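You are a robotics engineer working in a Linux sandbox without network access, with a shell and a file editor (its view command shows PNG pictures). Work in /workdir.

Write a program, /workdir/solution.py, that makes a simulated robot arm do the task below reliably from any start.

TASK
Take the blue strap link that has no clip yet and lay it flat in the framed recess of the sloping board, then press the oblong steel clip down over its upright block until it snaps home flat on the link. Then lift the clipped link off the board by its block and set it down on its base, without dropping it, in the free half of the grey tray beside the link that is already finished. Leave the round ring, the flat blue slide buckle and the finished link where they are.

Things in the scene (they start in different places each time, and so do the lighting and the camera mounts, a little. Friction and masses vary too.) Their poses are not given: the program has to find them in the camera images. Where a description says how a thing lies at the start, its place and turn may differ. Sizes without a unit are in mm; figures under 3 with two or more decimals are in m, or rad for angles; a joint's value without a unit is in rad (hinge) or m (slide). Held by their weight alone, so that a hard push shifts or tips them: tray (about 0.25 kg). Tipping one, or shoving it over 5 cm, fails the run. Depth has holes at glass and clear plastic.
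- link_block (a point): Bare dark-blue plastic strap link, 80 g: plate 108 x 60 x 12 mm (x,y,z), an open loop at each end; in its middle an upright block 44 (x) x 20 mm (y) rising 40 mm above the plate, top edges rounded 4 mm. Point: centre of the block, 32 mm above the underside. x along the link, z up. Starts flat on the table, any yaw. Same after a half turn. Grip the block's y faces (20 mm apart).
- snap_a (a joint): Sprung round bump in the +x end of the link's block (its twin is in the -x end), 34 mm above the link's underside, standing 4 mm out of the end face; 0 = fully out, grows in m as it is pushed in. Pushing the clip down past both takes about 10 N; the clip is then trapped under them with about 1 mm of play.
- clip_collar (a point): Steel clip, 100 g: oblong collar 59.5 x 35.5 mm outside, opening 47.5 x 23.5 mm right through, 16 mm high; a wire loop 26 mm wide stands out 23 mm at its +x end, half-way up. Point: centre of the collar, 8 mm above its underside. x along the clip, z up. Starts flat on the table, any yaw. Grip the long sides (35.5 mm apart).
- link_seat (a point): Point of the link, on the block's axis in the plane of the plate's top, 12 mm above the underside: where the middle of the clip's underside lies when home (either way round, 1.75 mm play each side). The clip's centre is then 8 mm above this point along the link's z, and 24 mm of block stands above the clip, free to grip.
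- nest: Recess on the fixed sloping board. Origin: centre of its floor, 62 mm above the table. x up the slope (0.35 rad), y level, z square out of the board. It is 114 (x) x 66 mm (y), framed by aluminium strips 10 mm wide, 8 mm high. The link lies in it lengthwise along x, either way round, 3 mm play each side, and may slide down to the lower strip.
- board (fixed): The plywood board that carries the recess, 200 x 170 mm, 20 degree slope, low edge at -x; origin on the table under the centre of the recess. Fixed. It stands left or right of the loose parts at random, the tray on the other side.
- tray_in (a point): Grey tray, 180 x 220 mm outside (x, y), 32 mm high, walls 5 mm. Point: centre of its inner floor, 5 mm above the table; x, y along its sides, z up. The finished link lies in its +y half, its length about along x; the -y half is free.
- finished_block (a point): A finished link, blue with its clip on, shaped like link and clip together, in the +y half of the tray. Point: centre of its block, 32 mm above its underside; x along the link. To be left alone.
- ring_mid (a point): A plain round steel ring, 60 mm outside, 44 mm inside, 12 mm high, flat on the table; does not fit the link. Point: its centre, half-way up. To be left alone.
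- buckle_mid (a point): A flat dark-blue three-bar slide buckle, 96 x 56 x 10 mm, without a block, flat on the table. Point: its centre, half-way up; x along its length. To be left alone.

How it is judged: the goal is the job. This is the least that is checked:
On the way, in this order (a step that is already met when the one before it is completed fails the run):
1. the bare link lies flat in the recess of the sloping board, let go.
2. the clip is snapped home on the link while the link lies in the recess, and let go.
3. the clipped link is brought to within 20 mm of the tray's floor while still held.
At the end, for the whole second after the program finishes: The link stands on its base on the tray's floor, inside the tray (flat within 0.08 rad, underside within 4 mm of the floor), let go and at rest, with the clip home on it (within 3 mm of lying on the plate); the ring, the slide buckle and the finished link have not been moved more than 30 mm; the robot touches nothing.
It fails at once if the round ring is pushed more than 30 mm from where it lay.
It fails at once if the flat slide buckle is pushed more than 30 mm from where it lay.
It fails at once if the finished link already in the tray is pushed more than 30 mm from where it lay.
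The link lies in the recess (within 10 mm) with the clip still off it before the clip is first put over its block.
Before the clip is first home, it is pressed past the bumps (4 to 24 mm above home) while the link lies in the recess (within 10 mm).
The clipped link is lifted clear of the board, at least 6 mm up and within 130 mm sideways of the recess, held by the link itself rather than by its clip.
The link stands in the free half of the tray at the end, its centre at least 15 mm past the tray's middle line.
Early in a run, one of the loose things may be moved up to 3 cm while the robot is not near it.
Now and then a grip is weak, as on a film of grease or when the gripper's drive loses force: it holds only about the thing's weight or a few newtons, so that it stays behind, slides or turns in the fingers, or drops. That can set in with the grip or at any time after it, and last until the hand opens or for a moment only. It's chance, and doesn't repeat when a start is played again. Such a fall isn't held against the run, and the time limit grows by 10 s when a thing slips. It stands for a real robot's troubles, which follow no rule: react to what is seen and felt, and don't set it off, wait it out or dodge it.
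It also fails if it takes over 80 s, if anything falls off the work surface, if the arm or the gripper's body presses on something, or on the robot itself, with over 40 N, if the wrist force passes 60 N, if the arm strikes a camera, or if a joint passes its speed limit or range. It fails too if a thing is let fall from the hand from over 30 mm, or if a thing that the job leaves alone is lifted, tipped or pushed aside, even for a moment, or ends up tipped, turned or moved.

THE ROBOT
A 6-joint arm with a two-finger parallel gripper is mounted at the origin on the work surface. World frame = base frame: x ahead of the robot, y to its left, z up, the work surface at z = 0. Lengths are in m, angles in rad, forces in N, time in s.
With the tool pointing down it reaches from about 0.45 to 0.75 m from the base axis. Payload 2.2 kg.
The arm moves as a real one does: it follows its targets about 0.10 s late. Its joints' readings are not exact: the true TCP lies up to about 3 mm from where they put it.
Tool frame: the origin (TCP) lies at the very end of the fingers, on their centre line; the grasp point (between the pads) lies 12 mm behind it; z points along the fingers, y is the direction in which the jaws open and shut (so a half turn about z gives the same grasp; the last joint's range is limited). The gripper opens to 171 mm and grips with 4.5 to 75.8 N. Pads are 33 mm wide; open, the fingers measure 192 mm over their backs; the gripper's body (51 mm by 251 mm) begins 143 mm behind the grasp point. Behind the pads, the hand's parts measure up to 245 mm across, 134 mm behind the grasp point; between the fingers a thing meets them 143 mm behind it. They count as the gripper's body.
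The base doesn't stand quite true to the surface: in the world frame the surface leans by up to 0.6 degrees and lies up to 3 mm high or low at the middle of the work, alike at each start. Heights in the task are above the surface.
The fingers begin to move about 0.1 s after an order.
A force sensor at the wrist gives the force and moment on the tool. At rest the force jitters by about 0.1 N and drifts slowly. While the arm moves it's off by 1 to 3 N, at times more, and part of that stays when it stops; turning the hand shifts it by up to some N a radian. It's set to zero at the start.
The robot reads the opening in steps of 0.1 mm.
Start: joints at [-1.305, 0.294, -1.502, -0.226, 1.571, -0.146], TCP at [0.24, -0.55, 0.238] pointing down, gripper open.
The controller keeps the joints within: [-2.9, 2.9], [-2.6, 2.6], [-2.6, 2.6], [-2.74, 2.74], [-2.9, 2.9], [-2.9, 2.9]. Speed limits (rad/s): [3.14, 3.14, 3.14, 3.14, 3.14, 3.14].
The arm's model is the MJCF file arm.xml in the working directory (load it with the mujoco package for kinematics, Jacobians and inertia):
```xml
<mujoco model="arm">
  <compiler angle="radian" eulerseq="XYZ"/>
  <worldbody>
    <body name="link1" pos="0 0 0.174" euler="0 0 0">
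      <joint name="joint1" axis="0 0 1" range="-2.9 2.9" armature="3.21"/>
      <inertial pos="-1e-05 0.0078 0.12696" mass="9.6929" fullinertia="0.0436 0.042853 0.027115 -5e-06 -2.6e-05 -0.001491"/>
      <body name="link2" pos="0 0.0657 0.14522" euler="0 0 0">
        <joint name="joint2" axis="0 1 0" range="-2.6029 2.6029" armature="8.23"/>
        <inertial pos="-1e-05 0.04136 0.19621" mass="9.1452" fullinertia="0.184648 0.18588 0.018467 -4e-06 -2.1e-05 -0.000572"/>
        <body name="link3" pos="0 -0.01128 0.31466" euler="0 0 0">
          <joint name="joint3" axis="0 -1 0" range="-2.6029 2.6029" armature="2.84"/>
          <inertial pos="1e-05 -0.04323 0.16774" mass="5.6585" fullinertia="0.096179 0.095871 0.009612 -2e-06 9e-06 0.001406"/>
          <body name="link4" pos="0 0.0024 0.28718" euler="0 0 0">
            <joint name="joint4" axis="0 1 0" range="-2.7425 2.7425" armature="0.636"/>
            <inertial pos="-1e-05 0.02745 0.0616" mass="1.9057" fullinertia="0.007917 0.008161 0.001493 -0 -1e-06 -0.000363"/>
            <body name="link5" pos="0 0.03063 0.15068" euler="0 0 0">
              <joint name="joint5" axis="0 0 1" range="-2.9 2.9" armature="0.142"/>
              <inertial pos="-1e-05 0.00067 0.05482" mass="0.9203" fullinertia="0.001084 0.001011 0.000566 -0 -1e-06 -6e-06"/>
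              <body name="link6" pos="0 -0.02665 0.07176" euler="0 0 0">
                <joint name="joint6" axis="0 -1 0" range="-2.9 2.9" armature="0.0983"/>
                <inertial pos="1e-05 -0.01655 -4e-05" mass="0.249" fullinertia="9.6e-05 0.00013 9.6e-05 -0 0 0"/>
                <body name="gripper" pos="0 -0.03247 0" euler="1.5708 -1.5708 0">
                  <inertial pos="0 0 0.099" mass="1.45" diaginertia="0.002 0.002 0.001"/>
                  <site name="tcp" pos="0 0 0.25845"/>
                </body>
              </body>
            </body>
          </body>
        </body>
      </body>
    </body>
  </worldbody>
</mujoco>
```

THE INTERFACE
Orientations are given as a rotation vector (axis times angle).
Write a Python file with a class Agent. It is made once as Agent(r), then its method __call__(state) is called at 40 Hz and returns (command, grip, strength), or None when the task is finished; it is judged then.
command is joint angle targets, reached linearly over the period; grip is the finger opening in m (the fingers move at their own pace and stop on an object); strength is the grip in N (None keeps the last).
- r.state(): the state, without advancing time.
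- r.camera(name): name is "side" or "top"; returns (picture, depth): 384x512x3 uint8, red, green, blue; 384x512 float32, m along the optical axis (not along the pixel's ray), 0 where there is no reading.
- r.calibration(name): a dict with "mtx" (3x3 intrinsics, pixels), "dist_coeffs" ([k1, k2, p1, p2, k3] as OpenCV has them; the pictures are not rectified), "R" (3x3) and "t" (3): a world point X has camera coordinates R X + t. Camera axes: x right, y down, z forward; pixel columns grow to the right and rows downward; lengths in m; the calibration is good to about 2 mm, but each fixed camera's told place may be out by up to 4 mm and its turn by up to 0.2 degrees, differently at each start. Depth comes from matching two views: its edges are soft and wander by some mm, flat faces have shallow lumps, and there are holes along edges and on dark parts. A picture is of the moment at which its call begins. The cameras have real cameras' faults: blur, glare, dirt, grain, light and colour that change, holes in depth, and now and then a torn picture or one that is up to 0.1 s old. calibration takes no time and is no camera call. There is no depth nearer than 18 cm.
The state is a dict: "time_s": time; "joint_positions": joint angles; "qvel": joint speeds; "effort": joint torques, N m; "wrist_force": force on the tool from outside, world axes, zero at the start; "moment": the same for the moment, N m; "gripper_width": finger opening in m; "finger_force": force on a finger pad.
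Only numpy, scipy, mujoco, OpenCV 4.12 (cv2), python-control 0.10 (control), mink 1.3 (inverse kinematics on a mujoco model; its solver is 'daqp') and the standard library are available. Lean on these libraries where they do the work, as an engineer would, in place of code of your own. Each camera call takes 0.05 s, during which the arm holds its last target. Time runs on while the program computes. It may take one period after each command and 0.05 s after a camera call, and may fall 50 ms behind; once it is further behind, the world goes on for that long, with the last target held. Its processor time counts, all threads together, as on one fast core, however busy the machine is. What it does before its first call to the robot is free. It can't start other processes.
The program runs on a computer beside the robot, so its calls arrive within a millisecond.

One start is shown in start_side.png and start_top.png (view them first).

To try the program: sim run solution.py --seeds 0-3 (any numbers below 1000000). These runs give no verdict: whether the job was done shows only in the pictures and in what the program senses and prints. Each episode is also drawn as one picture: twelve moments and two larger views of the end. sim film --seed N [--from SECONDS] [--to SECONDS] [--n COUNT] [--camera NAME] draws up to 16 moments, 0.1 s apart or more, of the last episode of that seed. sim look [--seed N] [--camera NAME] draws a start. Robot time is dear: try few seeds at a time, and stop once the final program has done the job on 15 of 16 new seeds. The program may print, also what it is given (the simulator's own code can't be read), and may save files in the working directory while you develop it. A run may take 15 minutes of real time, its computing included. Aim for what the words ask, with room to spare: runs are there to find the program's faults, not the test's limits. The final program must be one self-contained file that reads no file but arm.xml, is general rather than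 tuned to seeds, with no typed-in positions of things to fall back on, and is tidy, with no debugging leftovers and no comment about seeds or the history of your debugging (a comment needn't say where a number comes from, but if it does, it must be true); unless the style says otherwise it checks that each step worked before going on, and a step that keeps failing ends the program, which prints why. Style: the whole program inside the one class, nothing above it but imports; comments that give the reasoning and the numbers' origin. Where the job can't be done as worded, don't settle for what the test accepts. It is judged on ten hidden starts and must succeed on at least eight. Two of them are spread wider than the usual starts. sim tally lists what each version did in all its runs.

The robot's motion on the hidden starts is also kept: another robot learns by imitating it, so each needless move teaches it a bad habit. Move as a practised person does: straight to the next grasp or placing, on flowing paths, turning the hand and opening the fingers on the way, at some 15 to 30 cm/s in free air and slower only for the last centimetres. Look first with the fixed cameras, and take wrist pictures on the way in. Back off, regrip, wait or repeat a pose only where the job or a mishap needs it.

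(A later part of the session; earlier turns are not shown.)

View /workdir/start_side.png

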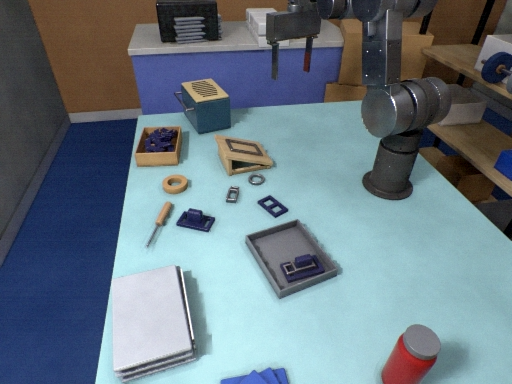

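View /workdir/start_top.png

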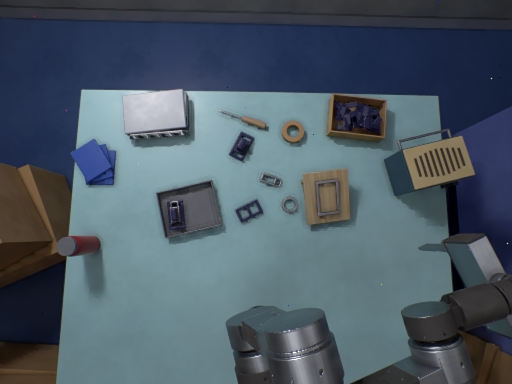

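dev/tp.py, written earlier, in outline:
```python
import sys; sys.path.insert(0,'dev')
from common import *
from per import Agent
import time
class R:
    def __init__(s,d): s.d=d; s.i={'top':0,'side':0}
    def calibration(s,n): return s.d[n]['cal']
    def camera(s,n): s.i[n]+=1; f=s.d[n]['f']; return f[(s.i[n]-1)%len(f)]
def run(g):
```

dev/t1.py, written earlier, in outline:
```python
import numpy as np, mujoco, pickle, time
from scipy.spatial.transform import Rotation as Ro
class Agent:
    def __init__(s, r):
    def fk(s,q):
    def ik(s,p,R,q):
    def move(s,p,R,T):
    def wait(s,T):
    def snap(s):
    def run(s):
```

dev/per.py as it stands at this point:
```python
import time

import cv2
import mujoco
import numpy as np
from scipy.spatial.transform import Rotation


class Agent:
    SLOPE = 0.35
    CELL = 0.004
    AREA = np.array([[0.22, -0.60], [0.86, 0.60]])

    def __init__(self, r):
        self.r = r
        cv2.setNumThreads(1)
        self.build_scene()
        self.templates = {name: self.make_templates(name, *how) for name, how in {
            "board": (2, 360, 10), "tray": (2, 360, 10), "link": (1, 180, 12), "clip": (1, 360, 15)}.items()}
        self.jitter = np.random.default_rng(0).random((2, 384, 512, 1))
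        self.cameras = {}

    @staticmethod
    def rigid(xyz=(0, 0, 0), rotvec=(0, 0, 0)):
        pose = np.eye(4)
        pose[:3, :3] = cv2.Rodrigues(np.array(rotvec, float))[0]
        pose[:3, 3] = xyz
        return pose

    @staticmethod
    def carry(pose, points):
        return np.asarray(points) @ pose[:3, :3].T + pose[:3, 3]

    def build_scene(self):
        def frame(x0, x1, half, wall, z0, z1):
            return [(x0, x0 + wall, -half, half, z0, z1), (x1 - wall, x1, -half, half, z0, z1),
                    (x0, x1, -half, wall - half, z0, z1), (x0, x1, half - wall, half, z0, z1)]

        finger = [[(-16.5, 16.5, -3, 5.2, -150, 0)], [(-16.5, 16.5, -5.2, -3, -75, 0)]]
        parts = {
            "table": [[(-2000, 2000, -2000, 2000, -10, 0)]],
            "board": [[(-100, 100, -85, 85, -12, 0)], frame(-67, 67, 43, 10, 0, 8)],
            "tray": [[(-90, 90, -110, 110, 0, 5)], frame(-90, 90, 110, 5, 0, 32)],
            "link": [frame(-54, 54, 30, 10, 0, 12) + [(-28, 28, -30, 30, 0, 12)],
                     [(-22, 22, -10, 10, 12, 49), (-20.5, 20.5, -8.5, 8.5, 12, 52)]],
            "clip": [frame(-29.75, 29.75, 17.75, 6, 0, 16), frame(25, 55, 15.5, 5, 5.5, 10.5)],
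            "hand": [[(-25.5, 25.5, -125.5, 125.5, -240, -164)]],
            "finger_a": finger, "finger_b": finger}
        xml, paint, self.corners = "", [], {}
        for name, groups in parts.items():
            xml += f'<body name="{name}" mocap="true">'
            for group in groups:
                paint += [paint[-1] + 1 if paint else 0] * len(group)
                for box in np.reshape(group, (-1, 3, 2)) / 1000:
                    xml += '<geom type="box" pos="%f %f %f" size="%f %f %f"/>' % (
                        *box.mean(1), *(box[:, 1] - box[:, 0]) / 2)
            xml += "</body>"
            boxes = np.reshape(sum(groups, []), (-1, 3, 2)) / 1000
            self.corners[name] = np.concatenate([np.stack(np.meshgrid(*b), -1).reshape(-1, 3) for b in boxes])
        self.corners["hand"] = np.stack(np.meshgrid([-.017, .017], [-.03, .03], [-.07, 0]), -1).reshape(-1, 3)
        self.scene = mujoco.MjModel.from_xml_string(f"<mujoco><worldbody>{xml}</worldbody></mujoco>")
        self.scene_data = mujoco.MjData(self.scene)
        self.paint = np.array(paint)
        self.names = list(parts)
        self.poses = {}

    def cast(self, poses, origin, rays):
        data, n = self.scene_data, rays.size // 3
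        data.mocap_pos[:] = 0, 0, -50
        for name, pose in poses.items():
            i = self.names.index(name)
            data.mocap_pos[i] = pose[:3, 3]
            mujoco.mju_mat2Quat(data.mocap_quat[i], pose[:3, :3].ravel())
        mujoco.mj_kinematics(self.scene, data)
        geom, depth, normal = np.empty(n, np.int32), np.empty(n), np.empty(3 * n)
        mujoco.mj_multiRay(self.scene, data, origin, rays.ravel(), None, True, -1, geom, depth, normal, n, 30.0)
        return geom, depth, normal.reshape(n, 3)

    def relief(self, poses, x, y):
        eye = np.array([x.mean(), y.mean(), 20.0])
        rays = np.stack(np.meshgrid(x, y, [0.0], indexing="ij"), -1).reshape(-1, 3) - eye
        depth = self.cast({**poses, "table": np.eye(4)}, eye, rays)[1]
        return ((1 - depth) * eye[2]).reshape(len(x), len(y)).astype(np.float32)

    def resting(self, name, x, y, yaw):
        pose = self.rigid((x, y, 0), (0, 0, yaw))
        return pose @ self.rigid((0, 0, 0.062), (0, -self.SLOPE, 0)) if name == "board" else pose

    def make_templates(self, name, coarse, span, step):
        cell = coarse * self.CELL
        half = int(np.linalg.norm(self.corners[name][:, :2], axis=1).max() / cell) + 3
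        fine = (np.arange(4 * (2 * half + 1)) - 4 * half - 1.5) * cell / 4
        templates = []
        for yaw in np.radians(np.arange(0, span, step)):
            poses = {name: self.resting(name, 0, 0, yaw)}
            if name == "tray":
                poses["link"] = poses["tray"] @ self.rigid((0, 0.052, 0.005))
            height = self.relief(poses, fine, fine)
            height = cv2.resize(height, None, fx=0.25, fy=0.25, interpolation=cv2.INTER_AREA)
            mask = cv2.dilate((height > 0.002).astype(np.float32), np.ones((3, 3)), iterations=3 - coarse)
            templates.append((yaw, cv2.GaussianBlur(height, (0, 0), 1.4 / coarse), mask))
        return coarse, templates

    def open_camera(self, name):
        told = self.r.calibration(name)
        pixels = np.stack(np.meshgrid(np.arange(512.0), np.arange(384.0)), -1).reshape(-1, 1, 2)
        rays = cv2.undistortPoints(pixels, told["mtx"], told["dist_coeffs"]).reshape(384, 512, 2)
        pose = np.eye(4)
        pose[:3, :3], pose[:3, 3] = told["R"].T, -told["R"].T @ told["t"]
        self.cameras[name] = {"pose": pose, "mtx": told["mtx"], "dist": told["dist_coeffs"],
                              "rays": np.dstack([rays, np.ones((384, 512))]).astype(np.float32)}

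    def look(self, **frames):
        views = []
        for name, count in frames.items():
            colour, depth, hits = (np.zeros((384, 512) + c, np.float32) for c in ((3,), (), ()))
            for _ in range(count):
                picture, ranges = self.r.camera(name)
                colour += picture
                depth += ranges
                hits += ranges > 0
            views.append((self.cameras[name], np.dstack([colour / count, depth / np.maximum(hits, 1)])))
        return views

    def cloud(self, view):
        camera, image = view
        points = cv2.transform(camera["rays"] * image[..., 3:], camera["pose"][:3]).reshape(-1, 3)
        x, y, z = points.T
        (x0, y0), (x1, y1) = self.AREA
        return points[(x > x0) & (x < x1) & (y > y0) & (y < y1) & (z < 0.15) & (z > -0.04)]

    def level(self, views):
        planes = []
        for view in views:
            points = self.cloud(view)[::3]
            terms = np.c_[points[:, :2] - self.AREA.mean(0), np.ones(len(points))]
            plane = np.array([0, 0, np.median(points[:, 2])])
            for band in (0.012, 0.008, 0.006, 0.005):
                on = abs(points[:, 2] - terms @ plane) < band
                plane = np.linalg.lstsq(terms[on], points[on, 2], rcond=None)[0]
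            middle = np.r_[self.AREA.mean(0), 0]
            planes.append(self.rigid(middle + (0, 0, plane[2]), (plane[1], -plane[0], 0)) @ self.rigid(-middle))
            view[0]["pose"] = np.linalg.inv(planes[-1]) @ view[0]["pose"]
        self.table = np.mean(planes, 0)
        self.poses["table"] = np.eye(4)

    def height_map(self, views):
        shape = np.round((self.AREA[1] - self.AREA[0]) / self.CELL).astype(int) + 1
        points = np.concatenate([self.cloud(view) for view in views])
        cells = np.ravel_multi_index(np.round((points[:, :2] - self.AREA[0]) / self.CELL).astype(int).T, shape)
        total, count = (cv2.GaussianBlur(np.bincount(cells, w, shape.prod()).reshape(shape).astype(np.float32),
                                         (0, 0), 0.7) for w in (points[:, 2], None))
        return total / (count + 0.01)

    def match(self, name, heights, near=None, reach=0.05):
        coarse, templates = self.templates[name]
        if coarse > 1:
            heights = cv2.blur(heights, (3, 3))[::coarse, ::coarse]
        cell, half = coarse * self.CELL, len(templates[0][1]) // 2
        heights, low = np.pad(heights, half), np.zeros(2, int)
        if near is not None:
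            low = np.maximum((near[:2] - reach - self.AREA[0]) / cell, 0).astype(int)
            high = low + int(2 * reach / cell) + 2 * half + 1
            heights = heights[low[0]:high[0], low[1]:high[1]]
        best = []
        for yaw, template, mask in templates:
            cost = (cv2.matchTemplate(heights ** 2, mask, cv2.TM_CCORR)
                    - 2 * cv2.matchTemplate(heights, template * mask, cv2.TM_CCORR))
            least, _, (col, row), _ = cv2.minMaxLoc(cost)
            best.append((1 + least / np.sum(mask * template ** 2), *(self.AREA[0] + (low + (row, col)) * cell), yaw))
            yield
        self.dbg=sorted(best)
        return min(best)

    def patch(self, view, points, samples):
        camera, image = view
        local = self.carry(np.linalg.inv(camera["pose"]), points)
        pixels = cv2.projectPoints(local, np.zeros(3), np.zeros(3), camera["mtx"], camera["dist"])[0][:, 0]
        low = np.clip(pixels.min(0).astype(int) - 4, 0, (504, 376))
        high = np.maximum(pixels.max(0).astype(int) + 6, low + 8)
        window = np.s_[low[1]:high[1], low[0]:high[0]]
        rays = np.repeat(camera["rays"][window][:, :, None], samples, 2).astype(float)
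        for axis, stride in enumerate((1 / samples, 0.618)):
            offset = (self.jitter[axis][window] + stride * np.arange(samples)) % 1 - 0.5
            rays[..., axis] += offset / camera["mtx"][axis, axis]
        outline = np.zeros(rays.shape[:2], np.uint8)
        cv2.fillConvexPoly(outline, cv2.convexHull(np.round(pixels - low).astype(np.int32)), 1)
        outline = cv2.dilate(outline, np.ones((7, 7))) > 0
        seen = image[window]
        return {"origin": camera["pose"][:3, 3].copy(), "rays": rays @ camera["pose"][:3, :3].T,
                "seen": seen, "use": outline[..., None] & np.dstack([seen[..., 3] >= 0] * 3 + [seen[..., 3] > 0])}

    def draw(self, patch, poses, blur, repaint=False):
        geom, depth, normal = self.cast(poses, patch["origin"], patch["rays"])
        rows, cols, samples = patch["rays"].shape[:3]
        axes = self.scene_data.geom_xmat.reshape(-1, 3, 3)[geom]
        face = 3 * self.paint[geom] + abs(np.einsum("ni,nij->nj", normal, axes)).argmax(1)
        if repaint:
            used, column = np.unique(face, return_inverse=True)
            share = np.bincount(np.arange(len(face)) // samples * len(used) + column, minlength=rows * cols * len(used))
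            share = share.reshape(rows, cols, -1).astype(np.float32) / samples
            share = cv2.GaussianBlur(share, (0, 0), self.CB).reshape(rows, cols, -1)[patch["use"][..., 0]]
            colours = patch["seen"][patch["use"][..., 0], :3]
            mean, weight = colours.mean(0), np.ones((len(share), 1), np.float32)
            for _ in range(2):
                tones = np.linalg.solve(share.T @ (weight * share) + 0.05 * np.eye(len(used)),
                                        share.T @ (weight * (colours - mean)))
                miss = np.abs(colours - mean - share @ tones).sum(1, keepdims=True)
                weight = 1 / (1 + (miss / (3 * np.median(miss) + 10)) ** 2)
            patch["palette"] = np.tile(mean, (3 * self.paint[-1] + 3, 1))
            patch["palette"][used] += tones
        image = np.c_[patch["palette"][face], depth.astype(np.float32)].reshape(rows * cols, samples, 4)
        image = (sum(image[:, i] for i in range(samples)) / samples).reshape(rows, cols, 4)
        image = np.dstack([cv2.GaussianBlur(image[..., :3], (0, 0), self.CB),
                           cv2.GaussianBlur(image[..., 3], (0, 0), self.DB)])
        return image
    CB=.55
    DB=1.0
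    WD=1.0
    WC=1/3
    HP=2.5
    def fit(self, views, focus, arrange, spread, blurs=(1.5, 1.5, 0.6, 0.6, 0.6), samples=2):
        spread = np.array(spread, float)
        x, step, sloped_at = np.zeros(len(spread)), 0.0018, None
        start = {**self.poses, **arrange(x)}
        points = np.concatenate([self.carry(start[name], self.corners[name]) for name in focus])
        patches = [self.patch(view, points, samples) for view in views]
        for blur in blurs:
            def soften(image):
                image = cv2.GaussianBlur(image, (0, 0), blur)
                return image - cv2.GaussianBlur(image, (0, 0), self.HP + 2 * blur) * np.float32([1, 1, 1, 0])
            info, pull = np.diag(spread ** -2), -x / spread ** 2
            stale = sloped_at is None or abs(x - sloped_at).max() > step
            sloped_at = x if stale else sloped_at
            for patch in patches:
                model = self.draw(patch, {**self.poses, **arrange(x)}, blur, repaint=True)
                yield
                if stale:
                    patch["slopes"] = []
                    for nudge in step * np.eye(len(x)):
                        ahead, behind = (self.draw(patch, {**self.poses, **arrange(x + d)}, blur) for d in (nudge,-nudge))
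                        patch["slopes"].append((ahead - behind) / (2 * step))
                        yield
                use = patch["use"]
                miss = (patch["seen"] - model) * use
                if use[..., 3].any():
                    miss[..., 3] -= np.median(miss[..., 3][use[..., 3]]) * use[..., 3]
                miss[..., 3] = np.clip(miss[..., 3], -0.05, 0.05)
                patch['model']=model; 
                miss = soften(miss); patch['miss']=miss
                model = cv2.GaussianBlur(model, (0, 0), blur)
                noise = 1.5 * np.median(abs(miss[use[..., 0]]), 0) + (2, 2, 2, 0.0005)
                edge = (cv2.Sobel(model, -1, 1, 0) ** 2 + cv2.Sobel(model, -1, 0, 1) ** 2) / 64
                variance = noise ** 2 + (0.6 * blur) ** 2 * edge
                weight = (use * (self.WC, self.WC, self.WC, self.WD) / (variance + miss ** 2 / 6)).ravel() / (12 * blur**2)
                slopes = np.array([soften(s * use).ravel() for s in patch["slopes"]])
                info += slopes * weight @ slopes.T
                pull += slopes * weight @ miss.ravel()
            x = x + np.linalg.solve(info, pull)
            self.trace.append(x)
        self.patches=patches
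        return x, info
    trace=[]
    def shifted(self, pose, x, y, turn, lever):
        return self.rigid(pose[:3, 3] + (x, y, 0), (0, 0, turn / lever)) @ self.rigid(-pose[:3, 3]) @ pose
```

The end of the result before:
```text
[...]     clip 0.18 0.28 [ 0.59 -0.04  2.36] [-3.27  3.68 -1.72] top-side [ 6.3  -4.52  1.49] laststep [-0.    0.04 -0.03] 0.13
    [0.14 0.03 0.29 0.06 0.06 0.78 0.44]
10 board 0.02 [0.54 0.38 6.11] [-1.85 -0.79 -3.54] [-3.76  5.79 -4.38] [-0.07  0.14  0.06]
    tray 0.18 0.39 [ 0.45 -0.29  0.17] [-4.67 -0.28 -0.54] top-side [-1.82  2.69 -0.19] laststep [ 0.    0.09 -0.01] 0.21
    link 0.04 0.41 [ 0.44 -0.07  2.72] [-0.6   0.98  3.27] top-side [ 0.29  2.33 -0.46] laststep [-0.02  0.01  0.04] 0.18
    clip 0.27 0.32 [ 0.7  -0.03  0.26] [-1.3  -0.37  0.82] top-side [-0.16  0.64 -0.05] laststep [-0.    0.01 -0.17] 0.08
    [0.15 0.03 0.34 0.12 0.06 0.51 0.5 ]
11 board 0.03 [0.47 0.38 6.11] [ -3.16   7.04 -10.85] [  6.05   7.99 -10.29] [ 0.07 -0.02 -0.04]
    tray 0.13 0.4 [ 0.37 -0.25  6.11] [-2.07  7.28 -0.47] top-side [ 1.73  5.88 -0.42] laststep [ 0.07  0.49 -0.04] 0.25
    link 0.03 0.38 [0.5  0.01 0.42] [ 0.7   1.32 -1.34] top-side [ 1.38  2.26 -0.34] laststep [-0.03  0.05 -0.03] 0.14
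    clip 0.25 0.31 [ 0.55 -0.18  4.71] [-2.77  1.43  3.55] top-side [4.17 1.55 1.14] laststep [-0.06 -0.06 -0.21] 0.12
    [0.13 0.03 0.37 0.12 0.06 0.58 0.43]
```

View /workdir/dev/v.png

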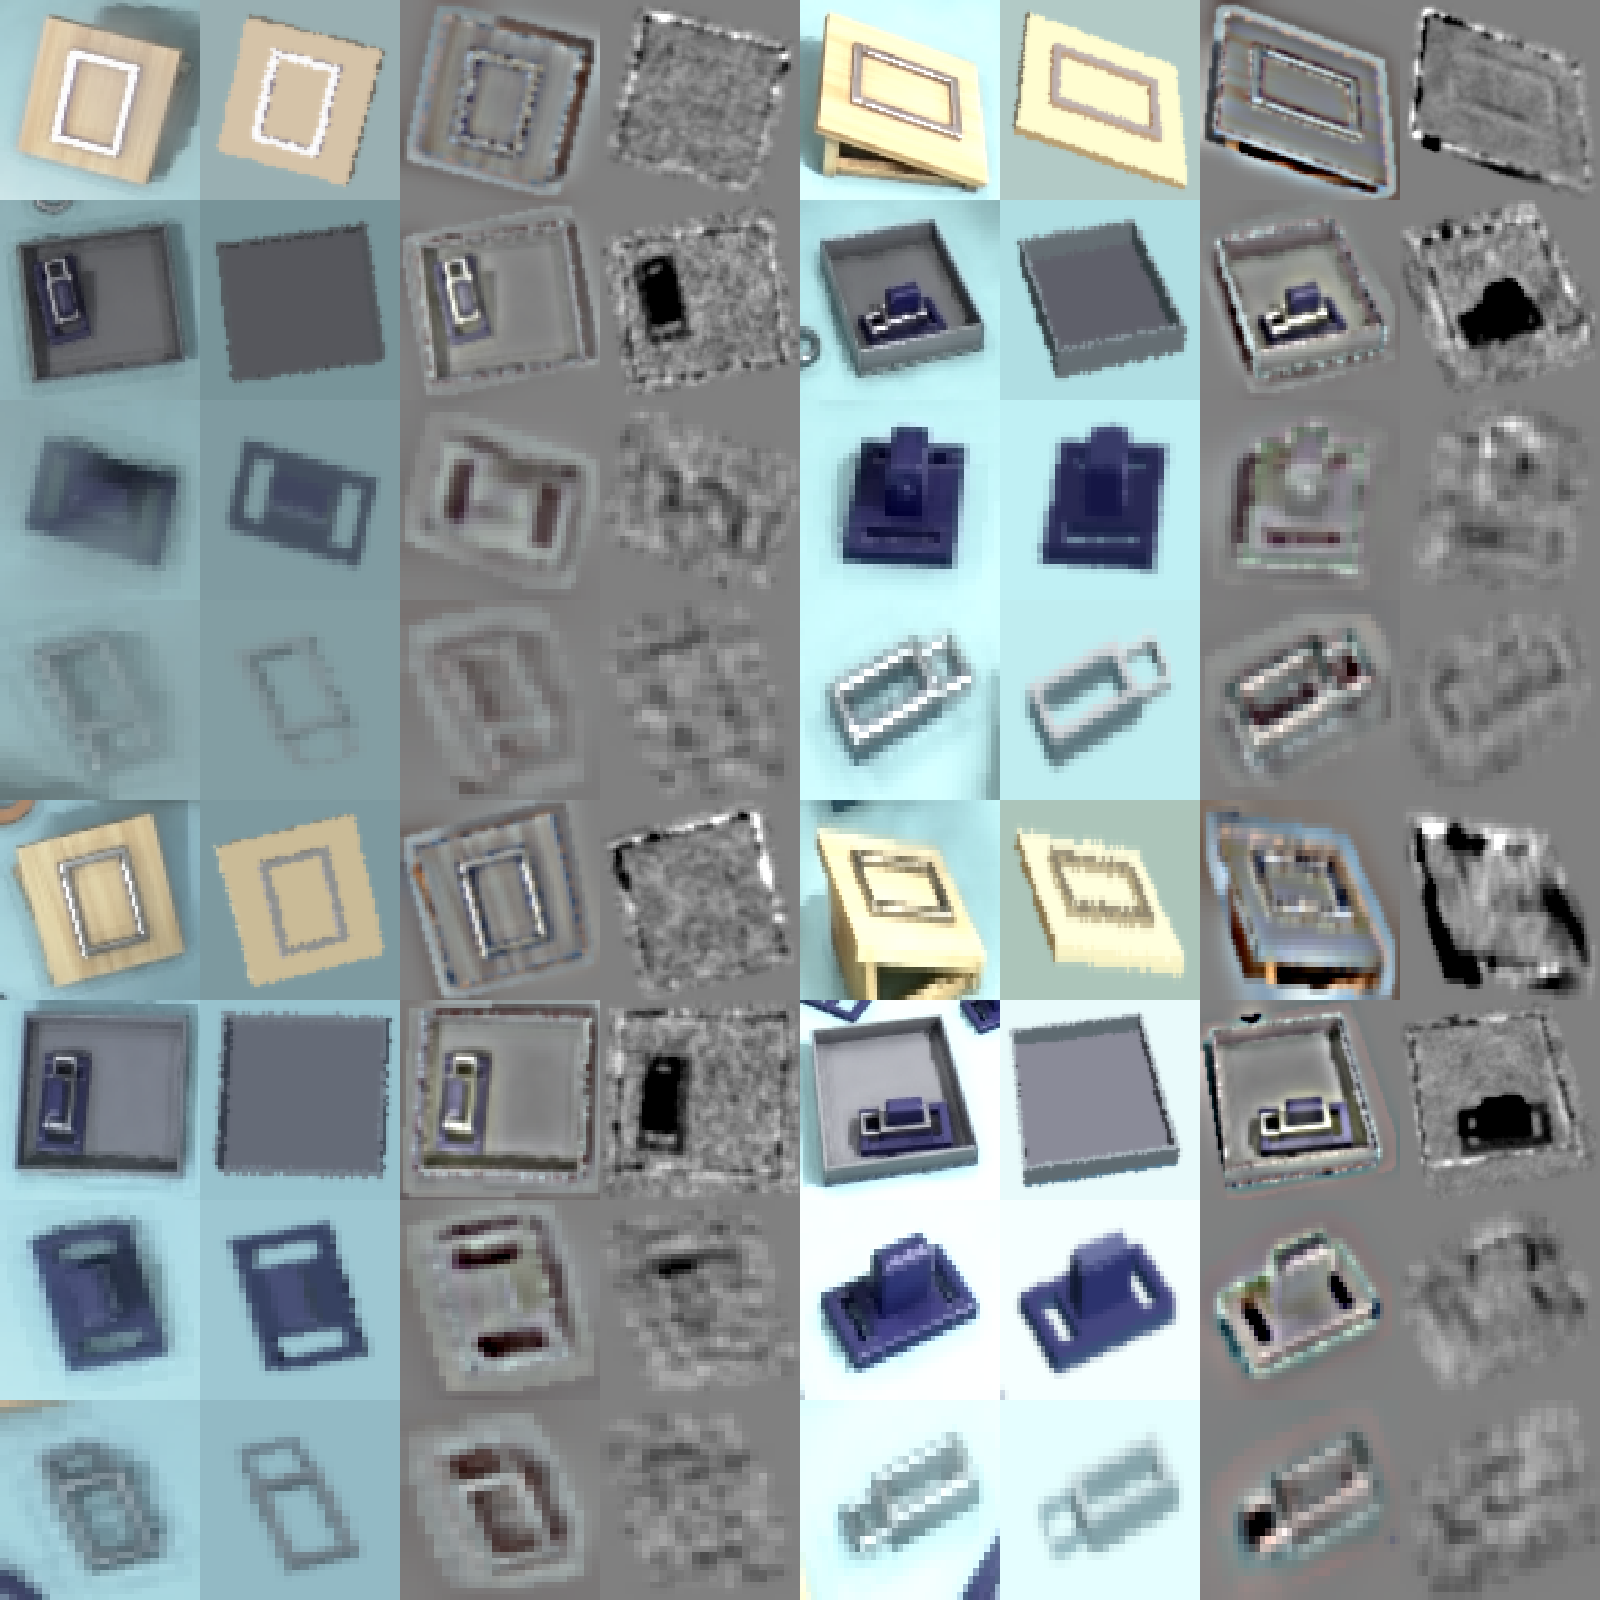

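```bash
cd /workdir; cat > dev/cm.py <<'E'
import sys; sys.path.insert(0,'dev')
from tp import *
a=Agent(None); H=[]
true=[(.6,.21),(.69,.01),(.57,-.02),(.68,.04),(.57,-.12),(.6,.19),(.53,-.05),(.47,.11),(.48,.01),(.59,-.04),(.7,-.03),(.55,-.18)]
for s in range(12):
    a.r=R(load(s)); a.poses={}
    for n in('top','side'): a.open_camera(n)
    V=a.look(top=4,side=4); a.level(V); h=a.height_map(V)
    c,*p=run(a.match('board',h)); B=a.resting('board',*p)
    xs=[run(a.fit([v],['board'],lambda x:{'board':a.shifted(B,*x,.1)},[.02]*3,blurs=(2,2,1.3,.8,.8,.8),samples=1)) for v in V]
    m=(xs[0][0]+xs[1][0])/2
    for v,x in zip(V,xs): v[0]['pose'][:2,3]+=(m-x[0])[:2]
    H.append([a.height_map(v) for v in(V,V[:1],V[1:])])
pickle.dump((H,true),open('dev/H.pkl','wb'))
E
python dev/cm.py; cat > dev/cm2.py <<'E'
import sys; sys.path.insert(0,'dev')
from tp import *
a=Agent(None); H,true=pickle.load(open('dev/H.pkl','rb'))
half=19; fine=(np.arange(4*(2*half+1))-4*half-1.5)*.001
T=[cv2.resize(a.relief({'clip':a.resting('clip',0,0,y)},fine,fine),None,fx=.25,fy=.25,interpolation=cv2.INTER_AREA) for y in np.radians(np.arange(0,360,15))]
for which in (0,1,2):
 for sig,dil,zero,amp in ((1.4,2,0,1),(1.1,3,1,1),(1.4,3,1,1),(1.4,4,1,1),(1.4,4,1,1.3),(1.7,4,1,1.4),(1.4,4,2,1),(1.1,4,2,1),(1.4,3,2,1)):
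  o=[]
  for hs,t in zip(H,true):
    h=np.pad(hs[which],half); C=[]
    for t0 in T:
        m=cv2.dilate((t0>.002).astype(np.float32),cv2.getStructuringElement(cv2.MORPH_ELLIPSE,(2*dil+1,)*2)); tt=cv2.GaussianBlur(t0,(0,0),sig)*amp
        cc=lambda x,y:cv2.matchTemplate(x,y,cv2.TM_CCORR)
        if zero: tt=tt-(tt*m).sum()/m.sum()
        hh=cc(h*h,m)-(cc(h,m)**2/m.sum() if zero else 0); ht=cc(h,tt*m); t2=(tt*tt*m).sum()
        C.append((hh-2*ht)/t2+1 if zero<2 else 1-np.maximum(ht,0)**2/(t2*np.maximum(hh,.3*t2)))
    C=np.min(C,0); i,j=((np.array(t)-a.AREA[0])/a.CELL).astype(int); g=C[i-6:i+7,j-6:j+7].min(); C[i-9:i+9,j-9:j+9]=9
    o.append((g,C.min()))
  o=np.array(o); print(which,sig,dil,zero,amp,o[:,1]/o[:,0],o[:,0].max().round(2),o[:,1].min().round(2))
E
python dev/cm2.py
```

```text
0 1.4 2 0 1 [1.23 0.95 1.33 2.2  1.03 0.88 0.9  1.45 1.19 1.51 1.02 1.17] 0.36 0.23
0 1.1 3 1 1 [3.24 2.08 3.81 2.76 2.48 1.76 2.23 2.45 2.9  2.29 1.75 1.5 ] 0.46 0.69
0 1.4 3 1 1 [1.73 1.36 2.16 1.99 1.37 1.03 1.37 1.53 1.87 1.54 1.07 0.94] 0.68 0.63
0 1.4 4 1 1 [1.93 1.49 2.23 2.39 1.42 1.25 1.46 1.81 2.11 1.66 1.05 1.08] 0.63 0.65
0 1.4 4 1 1.3 [4.53 2.45 4.35 3.57 2.89 2.28 2.9  3.29 3.5  2.49 2.33 1.93] 0.35 0.54
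0 1.7 4 1 1.4 [3.47 2.16 3.39 3.06 1.97 1.9  2.4  2.72 2.89 2.29 1.93 1.7 ] 0.41 0.56
0 1.4 4 2 1 [4.59 2.55 4.62 3.12 3.03 2.6  3.21 3.19 3.6  2.65 2.73 2.2 ] 0.28 0.5
0 1.1 4 2 1 [4.24 2.4  4.1  2.98 3.12 2.48 3.01 3.07 3.26 2.37 2.48 2.11] 0.31 0.54
0 1.4 3 2 1 [4.4  2.32 4.15 2.4  2.63 2.22 2.92 2.78 3.25 2.4  2.67 2.05] 0.3 0.54
1 1.4 2 0 1 [0.6  0.78 1.74 0.91 0.66 0.87 0.68 1.14 1.03 0.83 0.98 0.83] 0.42 0.23
1 1.1 3 1 1 [1.   1.05 2.46 1.11 1.43 1.26 1.15 1.32 2.05 1.36 1.41 1.24] 0.66 0.63
1 1.4 3 1 1 [0.56 0.62 1.12 0.67 0.76 0.77 0.67 0.82 1.11 0.81 0.8  0.72] 1.14 0.62
1 1.4 4 1 1 [0.65 0.73 1.32 0.81 0.81 0.86 0.75 1.   1.25 0.98 0.85 0.8 ] 1.01 0.63
1 1.4 4 1 1.3 [1.32 1.35 2.73 1.34 1.57 1.56 1.37 1.63 2.46 1.65 1.57 1.43] 0.52 0.61
1 1.7 4 1 1.4 [0.95 1.01 1.74 1.04 1.08 1.17 1.04 1.29 1.75 1.22 1.15 1.09] 0.68 0.6
1 1.4 4 2 1 [2.23 1.88 3.   1.7  2.29 1.94 1.84 1.71 2.76 1.84 2.16 2.01] 0.37 0.56
1 1.1 4 2 1 [2.41 2.04 3.76 1.85 2.57 2.03 2.01 1.87 3.01 2.05 2.36 2.15] 0.36 0.61
1 1.4 3 2 1 [2.07 1.63 3.47 1.42 1.98 1.68 1.8  1.58 2.41 1.65 2.14 2.1 ] 0.4 0.55
2 1.4 2 0 1 [0.38 0.41 0.32 0.61 0.45 0.49 0.4  0.43 0.44 0.42 0.44 0.67] 0.79 0.23
2 1.1 3 1 1 [1.53 1.66 1.68 1.96 1.77 1.47 1.03 1.45 1.54 1.25 1.34 1.11] 0.69 0.66
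2 1.4 3 1 1 [0.93 1.1  1.02 1.27 1.21 0.79 0.71 0.88 1.14 0.86 0.85 0.71] 1.0 0.61
2 1.4 4 1 1 [0.91 1.05 0.85 1.23 1.14 0.8  0.68 0.9  1.15 0.76 0.68 0.72] 0.98 0.6
2 1.4 4 1 1.3 [1.91 1.96 1.65 2.49 1.93 1.62 1.41 2.1  2.18 1.78 1.71 1.45] 0.49 0.53
2 1.7 4 1 1.4 [1.6  1.83 1.41 1.94 1.68 1.21 1.26 1.81 2.09 1.71 1.46 1.21] 0.55 0.5
2 1.4 4 2 1 [3.26 2.39 2.58 2.78 2.06 2.5  2.21 3.23 2.26 2.78 3.06 1.86] 0.29 0.47
2 1.1 4 2 1 [2.68 2.06 2.22 2.5  1.93 2.48 1.82 2.62 1.9  2.09 2.44 1.79] 0.36 0.54
2 1.4 3 2 1 [3.   2.31 2.53 2.21 1.92 2.48 1.87 2.62 2.   2.39 2.89 1.65] 0.33 0.51
```

```bash
cd /workdir; cat > dev/fb.py <<'E'
import sys; sys.path.insert(0,'dev')
from tp import *
import matplotlib; matplotlib.use('Agg'); import matplotlib.pyplot as plt
a=Agent(None); f,ax=plt.subplots(4,5,figsize=(22,16))
for k,s in enumerate((1,3,7,2)):
    a.r=R(load(s)); a.poses={}
    for n in('top','side'): a.open_camera(n)
    V=a.look(top=6,side=6); a.level(V); h=a.height_map(V)
    c,*p=run(a.match('board',h)); B=a.resting('board',*p)
    for wc,wd in((0,1),(1/3,1),(1/3,0)):
        a.WC,a.WD=wc,wd
        xs=[run(a.fit([v],['board'],lambda x:{'board':a.shifted(B,*x,.1)},[.02]*3,blurs=(2,2,1.3,.8,.8,.8,.8),samples=3))[0]*1e3 for v in V]
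        print(s,wc,wd,xs)
    p=a.patches[0]; ax[k,0].imshow(p['seen'][...,:3]/255); ax[k,1].imshow(p['model'][...,:3]/255)
    D=p['seen'][...,3]; M=p['model'][...,3]; lo=np.percentile(M,2)
    ax[k,2].imshow(D,vmin=lo,vmax=lo+.4,cmap='turbo');ax[k,3].imshow(M,vmin=lo,vmax=lo+.4,cmap='turbo'); ax[k,4].imshow(np.where(D>0,D-M,np.nan),vmin=-.02,vmax=.02,cmap='coolwarm')
plt.tight_layout(); plt.savefig('dev/p.png',dpi=85)
E
python dev/fb.py
```

View /workdir/dev/p.png

```text
1 0 1 [array([-0.97, 11.31,  8.76]), array([3.24, 3.17, 7.  ])]
1 0.3333333333333333 1 [array([-0.92, 10.62,  8.89]), array([2.25, 2.81, 7.13])]
1 0.3333333333333333 0 [array([-0.72,  7.35,  9.56]), array([0.45, 0.2 , 7.11])]
3 0 1 [array([4.86, 5.15, 4.74]), array([ 4.07, 11.44,  2.15])]
3 0.3333333333333333 1 [array([4.83, 5.09, 4.88]), array([ 3.98, 11.41,  2.24])]
3 0.3333333333333333 0 [array([1.71, 3.6 , 5.25]), array([2.04, 9.17, 3.83])]
7 0 1 [array([-0.94, 14.4 ,  1.15]), array([ 3.6 , 14.93,  0.52])]
7 0.3333333333333333 1 [array([-0.95, 14.11,  1.06]), array([ 3.19, 14.99,  0.39])]
7 0.3333333333333333 0 [array([-2.84, 11.08,  3.03]), array([ 0.28, 15.05,  0.98])]
2 0 1 [array([ 1.45,  3.03, -6.79]), array([ 3.44,  6.89, -6.42])]
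2 0.3333333333333333 1 [array([ 0.98,  2.09, -6.45]), array([ 3.33,  6.78, -6.44])]
2 0.3333333333333333 0 [array([-1.35, -1.25, -6.14]), array([ 3.12,  6.49, -6.45])]
Clipping input data to the valid range for imshow with RGB data ([0..1] for floats or [0..255] for integers). Got range [0.29872885..1.0144199].
Clipping input data to the valid range for imshow with RGB data ([0..1] for floats or [0..255] for integers). Got range [0.43569827..1.0817415].
```

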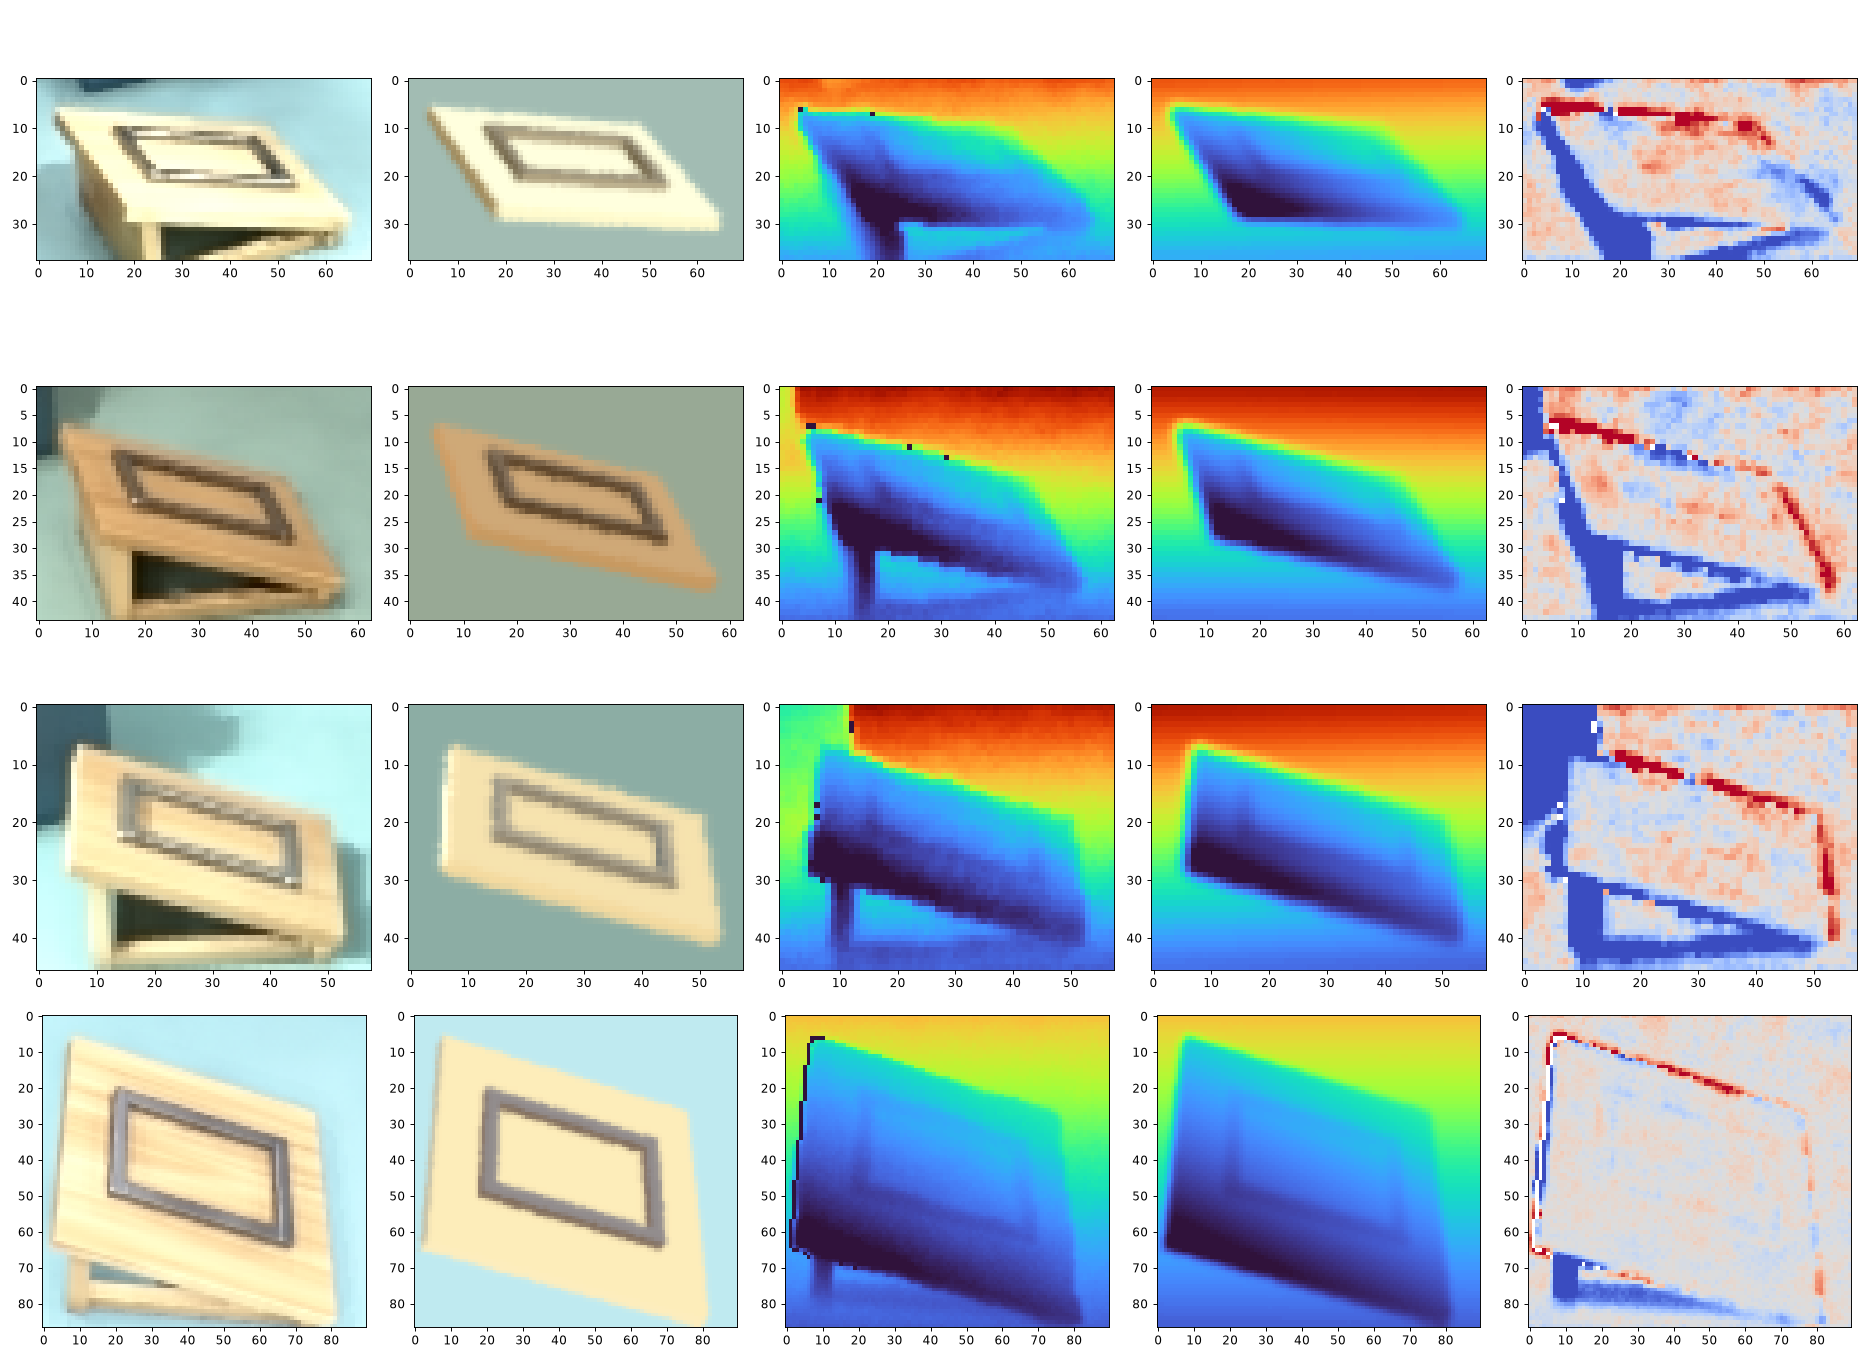

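```bash
cd /workdir; python - <<'E'
s=open('dev/per.py').read()
i=s.index('            cost = (cv2.match'); j=s.index('            yield\n        self.dbg')
s=s[:i]+'''            power = np.sum(template ** 2)
            total, square, overlap = (cv2.matchTemplate(a, b, cv2.TM_CCORR) for a, b in (
                (heights, mask), (heights ** 2, mask), (heights, template)))
            varied = np.maximum(square - total ** 2 / mask.sum(), 0.5 * power)
            gain = np.clip(overlap / power, 0.6, 1.8)
            least, _, (col, row), _ = cv2.minMaxLoc(1 - gain * (2 * overlap - gain * power) / varied)
            best.append((least, *(self.AREA[0] + (low + (row, col)) * cell), yaw))
'''+s[j:]
i=s.index('            mask = cv2.dilate((height'); j=s.index('        return coarse, templates')
s=s[:i]+'''            rim = cv2.getStructuringElement(cv2.MORPH_ELLIPSE, (8 // coarse + 1,) * 2)
            mask = cv2.dilate((height > 0.002).astype(np.float32), rim)
            height = cv2.GaussianBlur(height, (0, 0), 1.3 / coarse)
            templates.append((yaw, mask * (height - height[mask > 0].mean()), mask))
'''+s[j:]
s=s.replace('.max() / cell) + 3','.max() / cell) + 4')
open('dev/per.py','w').write(s)
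E
cat > dev/dc.py <<'E'
import sys; sys.path.insert(0,'dev')
from tp import *
a=Agent(None); O={}
for s in range(12):
    a.r=R(load(s)); a.poses={}
    for n in('top','side'): a.open_camera(n)
    V=a.look(top=6,side=6); a.level(V); h=a.height_map(V); o=[]; cs=[]
    for n in('board','tray','link','clip'):
        c,*p=run(a.match(n,h)); P=a.resting(n,*p); cs.append(c)
        if n=='tray':
            i,j=((p[:2]-a.AREA[0])/a.CELL).astype(int); h[i-20:i+20,j-28:j+28]=0; continue
        for v,cn in zip(V,('top','side')):
            a.WC,a.WD=1/3,1
            x=run(a.fit([v],[n],lambda x:{n:a.shifted(P,*x,.05)},[.02]*3,blurs=(2,2,1.3,.8),samples=2))[0]; Q=a.shifted(P,*x,.05); r=[]
            for a.WC,a.WD in((0,1),(1/3,0)):
                r.append(run(a.fit([v],[n],lambda x:{n:a.shifted(Q,*x,.05)},[.02]*3,blurs=(1.2,1.2,.6,.6,.6,.6),samples=4))[0]*1e3)
            O.setdefault((n,cn),[]).append(np.r_[r[0]-r[1],P[:2,3],r[1]+x*1e3,r[0]+x*1e3])
    print(s,np.array(cs))
for k,v in O.items(): v=np.array(v); print(k,'depth-colour',v[:,:3].mean(0),v[:,:3].std(0)); print(v[:,:5].T)
for n in('board','link','clip'):
    d=np.array(O[n,'top'])-np.array(O[n,'side'])
    if n=='board': b=d.copy(); b[:,[7,10]]=0
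    else: d=d-b
    print(n,'top-side colour',d[:,5:8].mean(0),d[:,5:8].std(0),'depth',d[:,8:].mean(0),d[:,8:].std(0))
E
export OMP_NUM_THREADS=1 OPENBLAS_NUM_THREADS=1; python dev/dc.py
```

```text
0 [0.11 0.25 0.12 0.14]
1 [0.13 0.26 0.09 0.36]
2 [0.08 0.23 0.05 0.12]
3 [0.1  0.19 0.04 0.16]
4 [0.09 0.21 0.09 0.19]
5 [0.1  0.25 0.06 0.24]
6 [0.07 0.25 0.1  0.19]
7 [0.12 0.12 0.06 0.16]
8 [0.09 0.18 0.06 0.18]
9 [0.13 0.16 0.05 0.14]
10 [0.07 0.29 0.05 0.17]
11 [0.11 0.19 0.07 0.19]
('board', 'top') depth-colour [-1.02  1.08 -0.27] [1.16 1.67 0.29]
[[-1.31 -1.93  1.5   0.26 -1.3  -1.07 -2.86 -0.29 -2.11 -0.09 -1.02 -2.05]
 [ 1.35  2.52  3.63  0.5  -0.54  0.71  2.66  0.3  -2.99  0.99  1.44  2.41]
 [-0.23 -0.83 -0.19 -0.37 -0.39 -0.44 -0.18  0.17  0.27 -0.29 -0.64 -0.11]
 [ 0.43  0.58  0.48  0.42  0.56  0.38  0.6   0.47  0.48  0.41  0.54  0.48]
 [ 0.36 -0.26  0.42 -0.34  0.41 -0.3   0.36 -0.38  0.27 -0.41  0.38  0.38]]
('board', 'side') depth-colour [ 0.67 -0.09  0.25] [1.   1.12 0.29]
[[-0.17  1.72  0.33  0.57  0.13  0.27 -0.31  2.71  0.64  2.44 -0.28 -0.02]
 [-0.53  1.57  0.71 -0.12 -0.05 -2.48 -0.24 -0.51  0.09  2.05 -0.81 -0.74]
 [ 0.65  0.16  0.01  0.07  0.37  0.98 -0.01  0.26  0.13  0.05  0.29 -0.02]
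 [ 0.43  0.58  0.48  0.42  0.56  0.38  0.6   0.47  0.48  0.41  0.54  0.48]
 [ 0.36 -0.26  0.42 -0.34  0.41 -0.3   0.36 -0.38  0.27 -0.41  0.38  0.38]]
('link', 'top') depth-colour [-0.33  0.02  0.59] [1.42 2.22 1.98]
[[-3.17 -0.85  0.46 -0.23  0.11 -0.34  3.28  0.24 -1.14 -0.34 -0.67 -1.32]
 [-7.08  1.03  0.87  0.72 -0.42  1.4   1.87  0.32  0.27  0.86  0.37  0.05]
 [ 6.58 -0.2   0.7  -1.66 -0.12 -0.15  1.5  -1.12  0.17  1.03  0.18  0.22]
 [ 0.47  0.39  0.53  0.62  0.7   0.64  0.53  0.63  0.41  0.5   0.44  0.5 ]
 [-0.16  0.16 -0.18 -0.1  -0.02 -0.14 -0.31  0.09 -0.1  -0.15 -0.07  0.01]]
('link', 'side') depth-colour [-0.52  0.2  -0.11] [0.82 1.95 1.07]
[[-2.16 -0.76 -1.19  0.16 -0.03  0.4   0.58 -0.11 -0.65 -1.33 -1.38  0.23]
 [ 6.06 -1.47  0.53 -0.31  0.1   1.63 -1.08 -1.32 -0.47 -0.9  -0.43 -0.  ]
 [-0.15 -1.89 -0.2  -0.26 -0.44 -0.82 -0.93  0.72  2.22 -1.2   1.    0.63]
 [ 0.47  0.39  0.53  0.62  0.7   0.64  0.53  0.63  0.41  0.5   0.44  0.5 ]
 [-0.16  0.16 -0.18 -0.1  -0.02 -0.14 -0.31  0.09 -0.1  -0.15 -0.07  0.01]]
('clip', 'top') depth-colour [ 0.93  2.11 -1.45] [3.53 2.2  1.49]
[[-1.24 -2.5   2.3   4.22 -1.16  0.24  6.68  7.05  3.28 -3.61 -1.37 -2.72]
 [ 5.16  3.39  3.02  3.53 -0.01  2.83 -0.81  1.39 -1.44  5.5   2.94 -0.18]
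 [-2.98  0.12  0.06 -1.18 -1.46 -3.15 -3.55  1.9  -2.43 -1.34 -1.56 -1.76]
 [ 0.6   0.69  0.57  0.68  0.57  0.6   0.54  0.47  0.48  0.59  0.69  0.54]
 [ 0.21  0.01 -0.02  0.04 -0.12  0.19 -0.04  0.11  0.01 -0.04 -0.03 -0.18]]
('clip', 'side') depth-colour [-0.   -2.54  0.2 ] [0.94 1.42 1.43]
[[ 0.76  0.42  0.54  0.66 -0.28  0.88 -1.86 -1.74 -0.42  1.01  0.55 -0.57]
 [-2.99 -2.02 -2.93  0.24  0.2  -2.74 -3.69 -2.54 -4.53 -2.81 -4.28 -2.41]
 [-0.05 -2.45 -1.14  1.21  0.29  0.28  2.89  1.7   1.31  0.25 -0.19 -1.71]
 [ 0.6   0.69  0.57  0.68  0.57  0.6   0.54  0.47  0.48  0.59  0.69  0.54]
 [ 0.21  0.01 -0.02  0.04 -0.12  0.19 -0.04  0.11  0.01 -0.04 -0.03 -0.18]]
board top-side colour [-0.29 -2.26  0.75] [3.28 4.22 0.7 ] depth [-1.99 -1.09  0.23] [3.53 3.56 0.53]
link top-side colour [-0.19  2.61 -0.32] [1.7  4.67 0.96] depth [1.69 1.27 0.38] [1.96 1.29 1.84]
clip top-side colour [-1.54 -1.87  1.19] [4.59 3.09 1.78] depth [ 1.09  1.61 -0.45] [2.6  1.33 1.45]
```

```bash
cd /workdir; cat > dev/ik.py <<'E'
import sys; sys.path.insert(0,'dev')
from t1 import *
np.set_printoptions(precision=2,suppress=True,linewidth=170)
a=Agent(None); D=lambda y,t=0:Ro.from_euler('ZY',[y,-t]).as_matrix()@np.diag([1,-1,-1.])
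for x,y,yaw,t,z in [(.38,-.3,-.15,.35,.062),(.38,-.3,-.5,.35,.062),(.42,-.34,.04,.35,.062),(.48,.27,.17,.35,.062),(.43,.36,-.3,.35,.062),(.4,.25,.3,.35,.062),(.6,.36,0,.35,.062),(.39,.16,0,0,0),(.41,-.1,0,0,0),(.39,0,0,0,0),(.37,-.3,0,0,0),(.72,0,0,0,0),(.6,.45,0,0,0)]:
    for h in(.02,.07,.13):
        R=D(yaw,t); p=np.array([x,y,z])-R[:,2]*h
        q=np.array([np.arctan2(y,x),0.,-2,-.4,1.57,0])
        for i in range(30):
            A,B=a.fk(q); q=a.ik(A+.3*(p-A),Ro.from_rotvec(.3*Ro.from_matrix(R@B.T).as_rotvec()).as_matrix()@B,q)
        print(x,y,yaw,t,h,q,np.linalg.norm(a.fk(q)[0]-p).round(4))
E
python dev/ik.py
```

```text
0.38 -0.3 -0.15 0.35 0.02 [-1.04  0.37 -2.61 -1.63  1.84 -0.86] 0.0
0.38 -0.3 -0.15 0.35 0.07 [-1.08  0.05 -2.62 -1.31  1.85 -0.9 ] 0.0
0.38 -0.3 -0.15 0.35 0.13 [-1.13 -0.3  -2.55 -0.89  1.86 -0.95] 0.0
0.38 -0.3 -0.5 0.35 0.02 [-0.96  0.49 -2.65 -1.88  1.72 -0.43] 0.0
0.38 -0.3 -0.5 0.35 0.07 [-0.98  0.14 -2.69 -1.57  1.73 -0.46] 0.0
0.38 -0.3 -0.5 0.35 0.13 [-1.01 -0.29 -2.66 -1.11  1.74 -0.48] 0.0
0.42 -0.34 0.04 0.35 0.02 [-1.04  0.41 -2.35 -1.36  1.88 -1.05] 0.0
0.42 -0.34 0.04 0.35 0.07 [-1.07  0.19 -2.35 -1.13  1.88 -1.09] 0.0
0.42 -0.34 0.04 0.35 0.13 [-1.12 -0.04 -2.31 -0.84  1.89 -1.13] 0.0
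0.48 0.27 0.17 0.35 0.02 [ 0.4   0.56 -2.38 -1.71  1.49  0.22] 0.0
0.48 0.27 0.17 0.35 0.07 [ 0.41  0.32 -2.43 -1.52  1.49  0.23] 0.0
0.48 0.27 0.17 0.35 0.13 [ 0.42  0.04 -2.43 -1.24  1.48  0.24] 0.0
0.43 0.36 -0.3 0.35 0.02 [ 0.72  0.51 -2.17 -1.3   1.27  0.99] 0.0
0.43 0.36 -0.3 0.35 0.07 [ 0.75  0.33 -2.17 -1.11  1.27  1.02] 0.0
0.43 0.36 -0.3 0.35 0.13 [ 0.78  0.15 -2.12 -0.87  1.26  1.06] 0.0
0.4 0.25 0.3 0.35 0.02 [ 0.4   0.54 -2.67 -1.99  1.54  0.09] 0.0
0.4 0.25 0.3 0.35 0.07 [ 0.4   0.18 -2.72 -1.68  1.54  0.09] 0.0
0.4 0.25 0.3 0.35 0.13 [ 0.41 -0.27 -2.69 -1.2   1.53  0.1 ] 0.0
0.6 0.36 0 0.35 0.02 [ 0.49  0.77 -1.75 -1.26  1.41  0.47] 0.0
0.6 0.36 0 0.35 0.07 [ 0.51  0.62 -1.81 -1.16  1.4   0.48] 0.0
0.6 0.36 0 0.35 0.13 [ 0.53  0.45 -1.83 -1.02  1.4   0.5 ] 0.0
0.39 0.16 0 0 0.02 [ 0.18  0.36 -2.5  -1.29  1.57  0.18] 0.0
0.39 0.16 0 0 0.07 [ 0.18  0.12 -2.46 -1.01  1.57  0.18] 0.0
0.39 0.16 0 0 0.13 [ 0.18 -0.09 -2.37 -0.7   1.57  0.18] 0.0
0.41 -0.1 0 0 0.02 [-0.45  0.36 -2.5  -1.29  1.57 -0.45] 0.0
0.41 -0.1 0 0 0.07 [-0.45  0.12 -2.46 -1.01  1.57 -0.45] 0.0
0.41 -0.1 0 0 0.13 [-0.45 -0.09 -2.36 -0.7   1.57 -0.45] 0.0
0.39 0 0 0 0.02 [-0.23  0.32 -2.62 -1.36  1.57 -0.23] 0.0
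0.39 0 0 0 0.07 [-0.23  0.03 -2.57 -1.03  1.57 -0.23] 0.0
0.39 0 0 0 0.13 [-0.23 -0.21 -2.46 -0.67  1.57 -0.23] 0.0
0.37 -0.3 0 0 0.02 [-0.87  0.45 -2.3  -1.18  1.57 -0.87] 0.0
0.37 -0.3 0 0 0.07 [-0.87  0.26 -2.27 -0.96  1.57 -0.87] 0.0
0.37 -0.3 0 0 0.13 [-0.87  0.08 -2.19 -0.7   1.57 -0.87] 0.0
0.72 0 0 0 0.02 [-0.12  0.95 -1.23 -0.61  1.57 -0.12] 0.0
0.72 0 0 0 0.07 [-0.12  0.86 -1.2  -0.49  1.57 -0.12] 0.0
0.72 0 0 0 0.13 [-0.12  0.78 -1.13 -0.34  1.57 -0.12] 0.0
0.6 0.45 0 0 0.02 [ 0.53  1.04 -1.04 -0.51  1.57  0.53] 0.0
0.6 0.45 0 0 0.07 [ 0.53  0.96 -1.01 -0.4   1.57  0.53] 0.0
0.6 0.45 0 0 0.13 [ 0.53  0.89 -0.93 -0.25  1.57  0.53] 0.0
```

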